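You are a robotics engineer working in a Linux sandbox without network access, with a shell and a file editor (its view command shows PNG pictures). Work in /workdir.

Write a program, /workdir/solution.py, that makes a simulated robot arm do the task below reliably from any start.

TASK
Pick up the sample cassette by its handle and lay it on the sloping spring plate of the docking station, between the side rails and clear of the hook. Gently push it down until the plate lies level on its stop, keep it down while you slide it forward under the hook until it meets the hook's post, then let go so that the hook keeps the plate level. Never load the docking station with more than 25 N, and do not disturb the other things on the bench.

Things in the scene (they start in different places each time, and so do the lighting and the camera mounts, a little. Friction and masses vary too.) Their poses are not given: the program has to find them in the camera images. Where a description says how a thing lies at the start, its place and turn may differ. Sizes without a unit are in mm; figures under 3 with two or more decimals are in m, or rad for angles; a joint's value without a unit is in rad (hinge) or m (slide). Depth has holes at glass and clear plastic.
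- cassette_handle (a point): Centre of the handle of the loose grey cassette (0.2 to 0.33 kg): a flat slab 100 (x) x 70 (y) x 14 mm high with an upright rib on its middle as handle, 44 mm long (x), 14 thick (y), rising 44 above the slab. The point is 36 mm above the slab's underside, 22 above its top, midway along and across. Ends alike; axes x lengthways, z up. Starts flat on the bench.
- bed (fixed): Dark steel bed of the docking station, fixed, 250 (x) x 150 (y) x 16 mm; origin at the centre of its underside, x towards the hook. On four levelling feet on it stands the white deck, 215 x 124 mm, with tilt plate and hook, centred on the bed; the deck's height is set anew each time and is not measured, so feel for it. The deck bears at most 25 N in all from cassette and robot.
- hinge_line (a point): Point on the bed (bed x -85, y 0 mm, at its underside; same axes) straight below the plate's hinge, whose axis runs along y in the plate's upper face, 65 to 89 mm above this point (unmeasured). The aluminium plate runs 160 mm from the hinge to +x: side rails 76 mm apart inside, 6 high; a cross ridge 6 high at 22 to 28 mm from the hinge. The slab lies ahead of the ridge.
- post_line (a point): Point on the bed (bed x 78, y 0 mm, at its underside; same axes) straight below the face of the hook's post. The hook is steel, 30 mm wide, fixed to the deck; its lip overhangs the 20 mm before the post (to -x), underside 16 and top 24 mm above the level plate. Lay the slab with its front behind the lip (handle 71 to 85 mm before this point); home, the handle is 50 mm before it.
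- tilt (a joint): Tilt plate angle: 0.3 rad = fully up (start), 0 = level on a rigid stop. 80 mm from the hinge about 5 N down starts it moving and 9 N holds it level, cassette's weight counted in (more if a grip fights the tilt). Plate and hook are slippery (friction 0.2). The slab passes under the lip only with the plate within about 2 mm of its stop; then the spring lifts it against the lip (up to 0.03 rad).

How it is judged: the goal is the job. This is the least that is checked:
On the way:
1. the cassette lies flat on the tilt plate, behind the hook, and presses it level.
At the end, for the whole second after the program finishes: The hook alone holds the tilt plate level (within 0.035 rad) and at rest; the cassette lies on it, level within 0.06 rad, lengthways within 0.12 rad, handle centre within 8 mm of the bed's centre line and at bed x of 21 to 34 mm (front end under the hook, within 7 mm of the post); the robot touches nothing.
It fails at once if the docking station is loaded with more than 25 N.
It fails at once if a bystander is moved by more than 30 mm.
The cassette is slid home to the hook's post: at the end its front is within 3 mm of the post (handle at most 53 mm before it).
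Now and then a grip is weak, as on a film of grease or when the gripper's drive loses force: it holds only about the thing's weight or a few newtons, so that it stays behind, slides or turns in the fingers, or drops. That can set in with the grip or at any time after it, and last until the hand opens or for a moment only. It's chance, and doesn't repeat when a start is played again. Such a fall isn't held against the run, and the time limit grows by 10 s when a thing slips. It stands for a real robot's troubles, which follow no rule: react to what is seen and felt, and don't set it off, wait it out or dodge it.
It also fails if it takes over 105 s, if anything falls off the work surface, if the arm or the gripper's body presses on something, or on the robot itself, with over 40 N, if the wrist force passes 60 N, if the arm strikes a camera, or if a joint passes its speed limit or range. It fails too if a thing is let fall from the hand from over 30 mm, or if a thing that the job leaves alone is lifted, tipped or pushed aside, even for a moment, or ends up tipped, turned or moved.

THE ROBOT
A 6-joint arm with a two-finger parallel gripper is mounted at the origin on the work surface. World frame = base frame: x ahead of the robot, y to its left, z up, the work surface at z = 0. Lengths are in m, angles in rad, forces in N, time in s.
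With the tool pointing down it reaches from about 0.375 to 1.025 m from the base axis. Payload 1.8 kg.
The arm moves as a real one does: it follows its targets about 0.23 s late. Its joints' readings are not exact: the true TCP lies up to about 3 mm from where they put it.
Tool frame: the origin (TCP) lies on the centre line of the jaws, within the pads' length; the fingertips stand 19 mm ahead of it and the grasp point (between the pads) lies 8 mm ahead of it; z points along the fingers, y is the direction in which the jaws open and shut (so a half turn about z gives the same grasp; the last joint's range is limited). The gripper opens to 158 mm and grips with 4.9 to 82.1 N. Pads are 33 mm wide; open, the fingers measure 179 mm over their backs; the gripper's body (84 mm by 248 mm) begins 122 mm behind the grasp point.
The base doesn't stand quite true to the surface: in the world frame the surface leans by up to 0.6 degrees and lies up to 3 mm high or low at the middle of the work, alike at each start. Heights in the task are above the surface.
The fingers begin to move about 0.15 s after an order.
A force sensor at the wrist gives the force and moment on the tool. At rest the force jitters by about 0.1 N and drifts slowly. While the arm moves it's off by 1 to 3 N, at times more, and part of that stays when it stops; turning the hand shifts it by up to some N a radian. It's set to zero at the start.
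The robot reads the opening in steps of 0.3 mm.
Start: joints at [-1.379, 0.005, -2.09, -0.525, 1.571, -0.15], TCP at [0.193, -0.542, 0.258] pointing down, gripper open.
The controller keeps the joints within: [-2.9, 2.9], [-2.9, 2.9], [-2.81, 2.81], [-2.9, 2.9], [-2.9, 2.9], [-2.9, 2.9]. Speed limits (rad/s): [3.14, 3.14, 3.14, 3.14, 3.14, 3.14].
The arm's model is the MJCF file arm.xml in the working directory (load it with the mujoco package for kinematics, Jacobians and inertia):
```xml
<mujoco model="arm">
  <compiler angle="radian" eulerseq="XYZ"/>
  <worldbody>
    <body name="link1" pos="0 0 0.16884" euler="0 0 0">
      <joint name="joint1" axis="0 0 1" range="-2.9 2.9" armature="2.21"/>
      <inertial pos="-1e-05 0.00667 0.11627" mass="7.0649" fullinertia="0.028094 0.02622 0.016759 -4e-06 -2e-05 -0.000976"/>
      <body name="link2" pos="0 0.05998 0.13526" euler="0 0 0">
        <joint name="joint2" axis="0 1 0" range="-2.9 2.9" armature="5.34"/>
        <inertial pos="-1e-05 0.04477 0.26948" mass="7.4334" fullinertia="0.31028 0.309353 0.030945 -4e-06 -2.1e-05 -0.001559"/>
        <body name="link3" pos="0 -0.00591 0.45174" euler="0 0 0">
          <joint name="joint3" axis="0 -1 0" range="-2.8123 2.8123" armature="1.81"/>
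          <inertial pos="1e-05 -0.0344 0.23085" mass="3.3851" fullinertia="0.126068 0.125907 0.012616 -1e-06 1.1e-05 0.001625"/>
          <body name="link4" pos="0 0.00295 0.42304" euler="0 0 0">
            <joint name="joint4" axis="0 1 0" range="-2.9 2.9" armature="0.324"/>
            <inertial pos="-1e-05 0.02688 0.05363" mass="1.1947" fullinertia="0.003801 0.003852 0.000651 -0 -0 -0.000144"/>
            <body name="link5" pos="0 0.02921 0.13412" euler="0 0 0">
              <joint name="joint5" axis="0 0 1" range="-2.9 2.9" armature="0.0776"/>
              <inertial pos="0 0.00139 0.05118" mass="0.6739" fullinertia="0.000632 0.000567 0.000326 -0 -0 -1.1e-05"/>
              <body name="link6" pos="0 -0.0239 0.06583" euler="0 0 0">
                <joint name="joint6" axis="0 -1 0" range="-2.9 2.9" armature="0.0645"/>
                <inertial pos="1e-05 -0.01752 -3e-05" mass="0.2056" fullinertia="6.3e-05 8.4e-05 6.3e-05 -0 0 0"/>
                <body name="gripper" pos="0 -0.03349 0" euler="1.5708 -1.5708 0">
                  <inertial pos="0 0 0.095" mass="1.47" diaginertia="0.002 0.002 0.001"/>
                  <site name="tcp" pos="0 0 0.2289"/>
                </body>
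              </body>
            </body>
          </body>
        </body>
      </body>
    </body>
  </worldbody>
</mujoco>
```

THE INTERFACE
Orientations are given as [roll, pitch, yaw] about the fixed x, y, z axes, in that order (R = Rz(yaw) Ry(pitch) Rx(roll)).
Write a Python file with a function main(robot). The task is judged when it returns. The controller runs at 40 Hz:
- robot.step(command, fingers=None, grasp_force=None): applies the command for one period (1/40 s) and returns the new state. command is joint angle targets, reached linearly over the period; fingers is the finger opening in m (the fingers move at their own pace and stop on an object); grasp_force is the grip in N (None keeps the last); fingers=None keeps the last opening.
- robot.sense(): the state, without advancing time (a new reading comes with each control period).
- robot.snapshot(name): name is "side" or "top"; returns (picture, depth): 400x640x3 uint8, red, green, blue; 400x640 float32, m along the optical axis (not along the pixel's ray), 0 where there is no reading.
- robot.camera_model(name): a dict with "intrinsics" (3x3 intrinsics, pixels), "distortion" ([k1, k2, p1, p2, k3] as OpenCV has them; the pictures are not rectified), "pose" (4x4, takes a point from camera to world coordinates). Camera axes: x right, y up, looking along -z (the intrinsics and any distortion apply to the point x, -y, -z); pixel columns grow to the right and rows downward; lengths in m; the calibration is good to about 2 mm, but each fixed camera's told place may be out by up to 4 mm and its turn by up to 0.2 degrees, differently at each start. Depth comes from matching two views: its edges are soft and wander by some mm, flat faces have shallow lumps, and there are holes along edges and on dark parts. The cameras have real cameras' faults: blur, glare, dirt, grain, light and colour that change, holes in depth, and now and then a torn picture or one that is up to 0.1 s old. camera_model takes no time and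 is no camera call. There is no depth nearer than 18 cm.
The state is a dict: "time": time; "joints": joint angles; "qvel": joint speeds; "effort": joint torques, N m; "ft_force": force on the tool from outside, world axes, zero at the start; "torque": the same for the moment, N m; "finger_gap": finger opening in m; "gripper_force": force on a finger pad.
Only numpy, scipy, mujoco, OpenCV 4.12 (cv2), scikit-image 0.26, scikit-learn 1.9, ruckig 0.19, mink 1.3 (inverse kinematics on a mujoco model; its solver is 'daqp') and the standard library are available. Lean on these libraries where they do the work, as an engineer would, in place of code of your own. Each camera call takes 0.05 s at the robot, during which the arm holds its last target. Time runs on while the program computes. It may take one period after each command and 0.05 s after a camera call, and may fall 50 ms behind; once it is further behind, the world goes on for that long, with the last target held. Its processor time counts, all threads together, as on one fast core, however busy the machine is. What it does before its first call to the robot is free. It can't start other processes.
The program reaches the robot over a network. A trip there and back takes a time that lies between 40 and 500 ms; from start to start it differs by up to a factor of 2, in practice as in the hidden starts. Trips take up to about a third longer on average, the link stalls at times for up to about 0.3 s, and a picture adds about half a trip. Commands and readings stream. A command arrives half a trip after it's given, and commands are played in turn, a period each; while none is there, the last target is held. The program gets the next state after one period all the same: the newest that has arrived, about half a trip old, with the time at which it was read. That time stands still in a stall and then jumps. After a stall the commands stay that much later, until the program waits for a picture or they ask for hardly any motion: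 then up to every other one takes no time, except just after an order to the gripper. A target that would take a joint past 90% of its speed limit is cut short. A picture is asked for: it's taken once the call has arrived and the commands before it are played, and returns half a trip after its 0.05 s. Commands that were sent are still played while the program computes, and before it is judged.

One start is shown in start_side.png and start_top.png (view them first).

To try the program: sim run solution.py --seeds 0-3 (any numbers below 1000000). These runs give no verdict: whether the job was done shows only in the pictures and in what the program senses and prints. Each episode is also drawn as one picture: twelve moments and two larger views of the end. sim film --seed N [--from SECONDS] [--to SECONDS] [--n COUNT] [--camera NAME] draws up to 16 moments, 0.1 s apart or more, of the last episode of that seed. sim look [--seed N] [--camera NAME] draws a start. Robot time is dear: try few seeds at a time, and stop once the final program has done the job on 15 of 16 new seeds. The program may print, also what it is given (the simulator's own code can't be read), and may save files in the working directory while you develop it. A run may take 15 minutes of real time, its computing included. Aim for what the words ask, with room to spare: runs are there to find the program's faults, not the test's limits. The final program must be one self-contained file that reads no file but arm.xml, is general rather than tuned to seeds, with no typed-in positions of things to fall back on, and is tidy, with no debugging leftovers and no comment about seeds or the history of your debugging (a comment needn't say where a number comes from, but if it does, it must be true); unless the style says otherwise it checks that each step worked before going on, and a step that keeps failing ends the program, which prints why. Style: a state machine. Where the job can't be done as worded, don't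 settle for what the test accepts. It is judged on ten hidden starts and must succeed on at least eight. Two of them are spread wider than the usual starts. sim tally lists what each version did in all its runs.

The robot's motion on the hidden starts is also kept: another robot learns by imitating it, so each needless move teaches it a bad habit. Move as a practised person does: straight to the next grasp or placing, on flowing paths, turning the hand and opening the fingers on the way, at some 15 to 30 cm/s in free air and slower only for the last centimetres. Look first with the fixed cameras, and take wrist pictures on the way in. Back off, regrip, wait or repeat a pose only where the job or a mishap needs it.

View /workdir/start_side.png

View /workdir/start_top.png

```bash
cd /workdir; ls -la; cat arm.xml; sim --help; sim run --help; sim film --help; sim look --help; nproc; python --version
```

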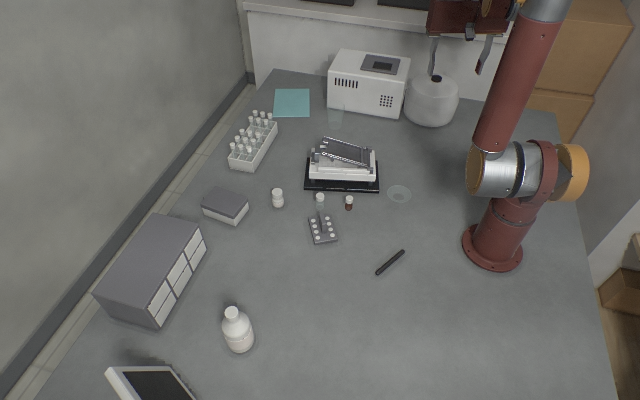

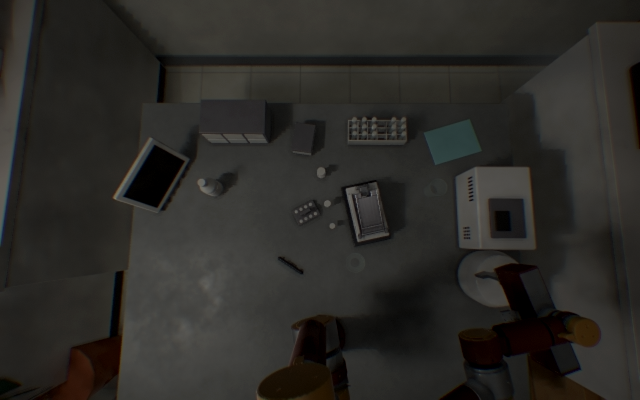

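```text
total 560
drwxr-xr-x  3 agent agent   4096 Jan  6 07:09 .
drwxr-xr-x 23 root  root    4096 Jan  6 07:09 ..
-rw-r--r--  1 agent agent   2087 Jan  1  1970 arm.xml
drwxr-xr-x  2 agent agent   4096 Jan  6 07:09 pics
-rw-r--r--  1 agent agent 311965 Jan  1  1970 start_side.png
-rw-r--r--  1 agent agent 238489 Jan  1  1970 start_top.png
<mujoco model="arm">
  <compiler angle="radian" eulerseq="XYZ"/>
  <worldbody>
    <body name="link1" pos="0 0 0.16884" euler="0 0 0">
      <joint name="joint1" axis="0 0 1" range="-2.9 2.9" armature="2.21"/>
      <inertial pos="-1e-05 0.00667 0.11627" mass="7.0649" fullinertia="0.028094 0.02622 0.016759 -4e-06 -2e-05 -0.000976"/>
      <body name="link2" pos="0 0.05998 0.13526" euler="0 0 0">
        <joint name="joint2" axis="0 1 0" range="-2.9 2.9" armature="5.34"/>
        <inertial pos="-1e-05 0.04477 0.26948" mass="7.4334" fullinertia="0.31028 0.309353 0.030945 -4e-06 -2.1e-05 -0.001559"/>
        <body name="link3" pos="0 -0.00591 0.45174" euler="0 0 0">
          <joint name="joint3" axis="0 -1 0" range="-2.8123 2.8123" armature="1.81"/>
          <inertial pos="1e-05 -0.0344 0.23085" mass="3.3851" fullinertia="0.126068 0.125907 0.012616 -1e-06 1.1e-05 0.001625"/>
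          <body name="link4" pos="0 0.00295 0.42304" euler="0 0 0">
            <joint name="joint4" axis="0 1 0" range="-2.9 2.9" armature="0.324"/>
            <inertial pos="-1e-05 0.02688 0.05363" mass="1.1947" fullinertia="0.003801 0.003852 0.000651 -0 -0 -0.000144"/>
            <body name="link5" pos="0 0.02921 0.13412" euler="0 0 0">
              <joint name="joint5" axis="0 0 1" range="-2.9 2.9" armature="0.0776"/>
              <inertial pos="0 0.00139 0.05118" mass="0.6739" fullinertia="0.000632 0.000567 0.000326 -0 -0 -1.1e-05"/>
              <body name="link6" pos="0 -0.0239 0.06583" euler="0 0 0">
                <joint name="joint6" axis="0 -1 0" range="-2.9 2.9" armature="0.0645"/>
                <inertial pos="1e-05 -0.01752 -3e-05" mass="0.2056" fullinertia="6.3e-05 8.4e-05 6.3e-05 -0 0 0"/>
                <body name="gripper" pos="0 -0.03349 0" euler="1.5708 -1.5708 0">
                  <inertial pos="0 0 0.095" mass="1.47" diaginertia="0.002 0.002 0.001"/>
                  <site name="tcp" pos="0 0 0.2289"/>
                </body>
              </body>
            </body>
          </body>
        </body>
      </body>
    </body>
  </worldbody>
</mujoco>usage: sim [-h] {run,look,film,tally} ...

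positional arguments:
  {run,look,film,tally}

options:
  -h, --help            show this help message and exit
usage: sim run [-h] [--seeds SEEDS] [--film] program

positional arguments:
  program

options:
  -h, --help     show this help message and exit
  --seeds SEEDS
  --film
usage: sim film [-h] [--seed SEED] [--from START] [--to STOP] [--n N]
                [--camera CAMERA]

options:
  -h, --help       show this help message and exit
  --seed SEED
  --from START
  --to STOP
  --n N
  --camera CAMERA
usage: sim look [-h] [--seed SEED] [--camera CAMERA]

options:
  -h, --help       show this help message and exit
  --seed SEED
  --camera CAMERA
4
Python 3.13.15
```

```bash
cd /workdir; mkdir -p data; cat > grab.py <<'E'
import numpy as np, pickle, time, os
def main(robot):
    s=robot.sense(); print(s)
    out={'s':s}
    for n in ('side','top'):
        out[n+'_m']=robot.camera_model(n)
        out[n]=[]
    for i in range(3):
        for n in ('side','top'):
            out[n].append(robot.snapshot(n)); print(robot.sense()['time'])
    print(out['side_m'],out['top_m'])
    k=len(os.listdir('data'))
    pickle.dump(out,open('data/g%d_%d.pkl'%(k,int(out['top_m']['pose'][0,3]*1e6)%1000),'wb'))
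E
sim run grab.py --seeds 0-1; ls data pics; sim look --seed 2; sim tally
```

```text
seed 0: ran (3.61 s)
  peaks (forces smoothed over 0.04 s; joint_speed as a share of its limit): {'wrist_N': 0.75, 'joint_speed': 0.0}
  printed:
    {'time': 0.0, 'joints': array([-1.37939126,  0.00558139, -2.0997458 , -0.51871681,  1.57095382,
           -0.15052527]), 'qvel': array([-0.00333839,  0.00656176, -0.00956751,  0.00547668, -0.00643779,
            0.00025692]), 'effort': array([-1.76196654e-01, -3.84006216e+01,  2.36426668e+01, -5.37323466e+00,
           -2.10772010e-02,  1.17351289e-02]), 'ft_force': array([0., 0., 0.]), 'torque': array([-6.07989976e-05, -8.55461320e-04,  5.17477449e-04]), 'gripper_force': 0.0, 'finger_gap': 0.15779800000000002}
    0.2667
    0.6833
    1.0333
    1.4333
    1.775
    2.1917
    {'intrinsics': array([[385.01666667,   0.        , 322.54444444],
           [  0.        , 385.13333333, 201.27222222],
           [  0.        ,   0.        ,   1.        ]]), 'distortion': array([ 5.900e-03, -4.444e-02, -1.500e-04, -7.000e-05,  3.001e-02]), 'pose': array([[-0.95973966,  0.20207275, -0.19510609,  0.2895473 ],
           [-0.28081653, -0.67425408,  0.68302527,  0.77545369],
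           [ 0.00646971,  0.71031546,  0.70385375,  0.88097392],
           [ 0.        ,  0.        ,  0.        ,  1.        ]])} {'intrinsics': array([[291.12222222,   0.        , 322.73333333],
           [  0.        , 291.12222222, 202.82222222],
           [  0.        ,   0.        ,   1.        ]]), 'distortion': array([0., 0., 0., 0., 0.]), 'pose': array([[-0.00591318,  0.99205654, -0.12565369,  0.36742802],
           [-0.99997995, -0.00615119, -0.00150619, -0.00841966],
           [-0.00226714,  0.12564227,  0.99207302,  1.20863274],
           [ 0.        ,  0.        ,  0.        ,  1.        ]])}
seed 1: ran (3.65 s)
  peaks (forces smoothed over 0.04 s; joint_speed as a share of its limit): {'wrist_N': 0.75, 'joint_speed': 0.0}
  printed:
    {'time': 0.0, 'joints': array([-1.37937998,  0.00559173, -2.09976154, -0.51872804,  1.57095701,
           -0.15049543]), 'qvel': array([-0.0048783 ,  0.00764729, -0.00923908,  0.00631079, -0.0021527 ,
            0.00219993]), 'effort': array([-1.69766630e-01, -3.84395039e+01,  2.36573423e+01, -5.36883120e+00,
            1.16887701e-02,  2.74869290e-02]), 'ft_force': array([0., 0., 0.]), 'torque': array([0.00991528, 0.00660981, 0.00373619]), 'gripper_force': 0.0, 'finger_gap': 0.15779800000000002}
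    0.275
    0.6833
    1.075
    1.4667
    1.8417
    2.2167
    {'intrinsics': array([[385.01666667,   0.        , 322.54444444],
           [  0.        , 385.13333333, 201.27222222],
           [  0.        ,   0.        ,   1.        ]]), 'distortion': array([ 5.900e-03, -4.444e-02, -1.500e-04, -7.000e-05,  3.001e-02]), 'pose': array([[-0.9682584 ,  0.16096808, -0.19121965,  0.28860872],
           [-0.24890259, -0.69094741,  0.67870405,  0.79026314],
           [-0.02287304,  0.70475596,  0.709081  ,  0.89628642],
           [ 0.        ,  0.        ,  0.        ,  1.        ]])} {'intrinsics': array([[291.12222222,   0.        , 322.73333333],
           [  0.        , 291.12222222, 202.82222222],
           [  0.        ,   0.        ,   1.        ]]), 'distortion': array([0., 0., 0., 0., 0.]), 'pose': array([[-2.04248406e-02,  9.90818026e-01, -1.33650537e-01,
             3.51367918e-01],
           [-9.99777219e-01, -2.09530035e-02, -2.54636606e-03,
             9.78355611e-04],
           [-5.32336557e-03,  1.33568754e-01,  9.91025252e-01,
             1.23187808e+00],
           [ 0.00000000e+00,  0.00000000e+00,  0.00000000e+00,
             1.00000000e+00]])}
2 run
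data:
g0_428.pkl
g1_367.pkl

pics:
picture: /workdir/pics/look_1.png
version 1, grab.py: 2 runs, on seeds 0-1; peak wrist force 1 N, highest fall 0 mm, largest shift of a thing to be left alone 0 mm
The program as it stands hasn't run.
```

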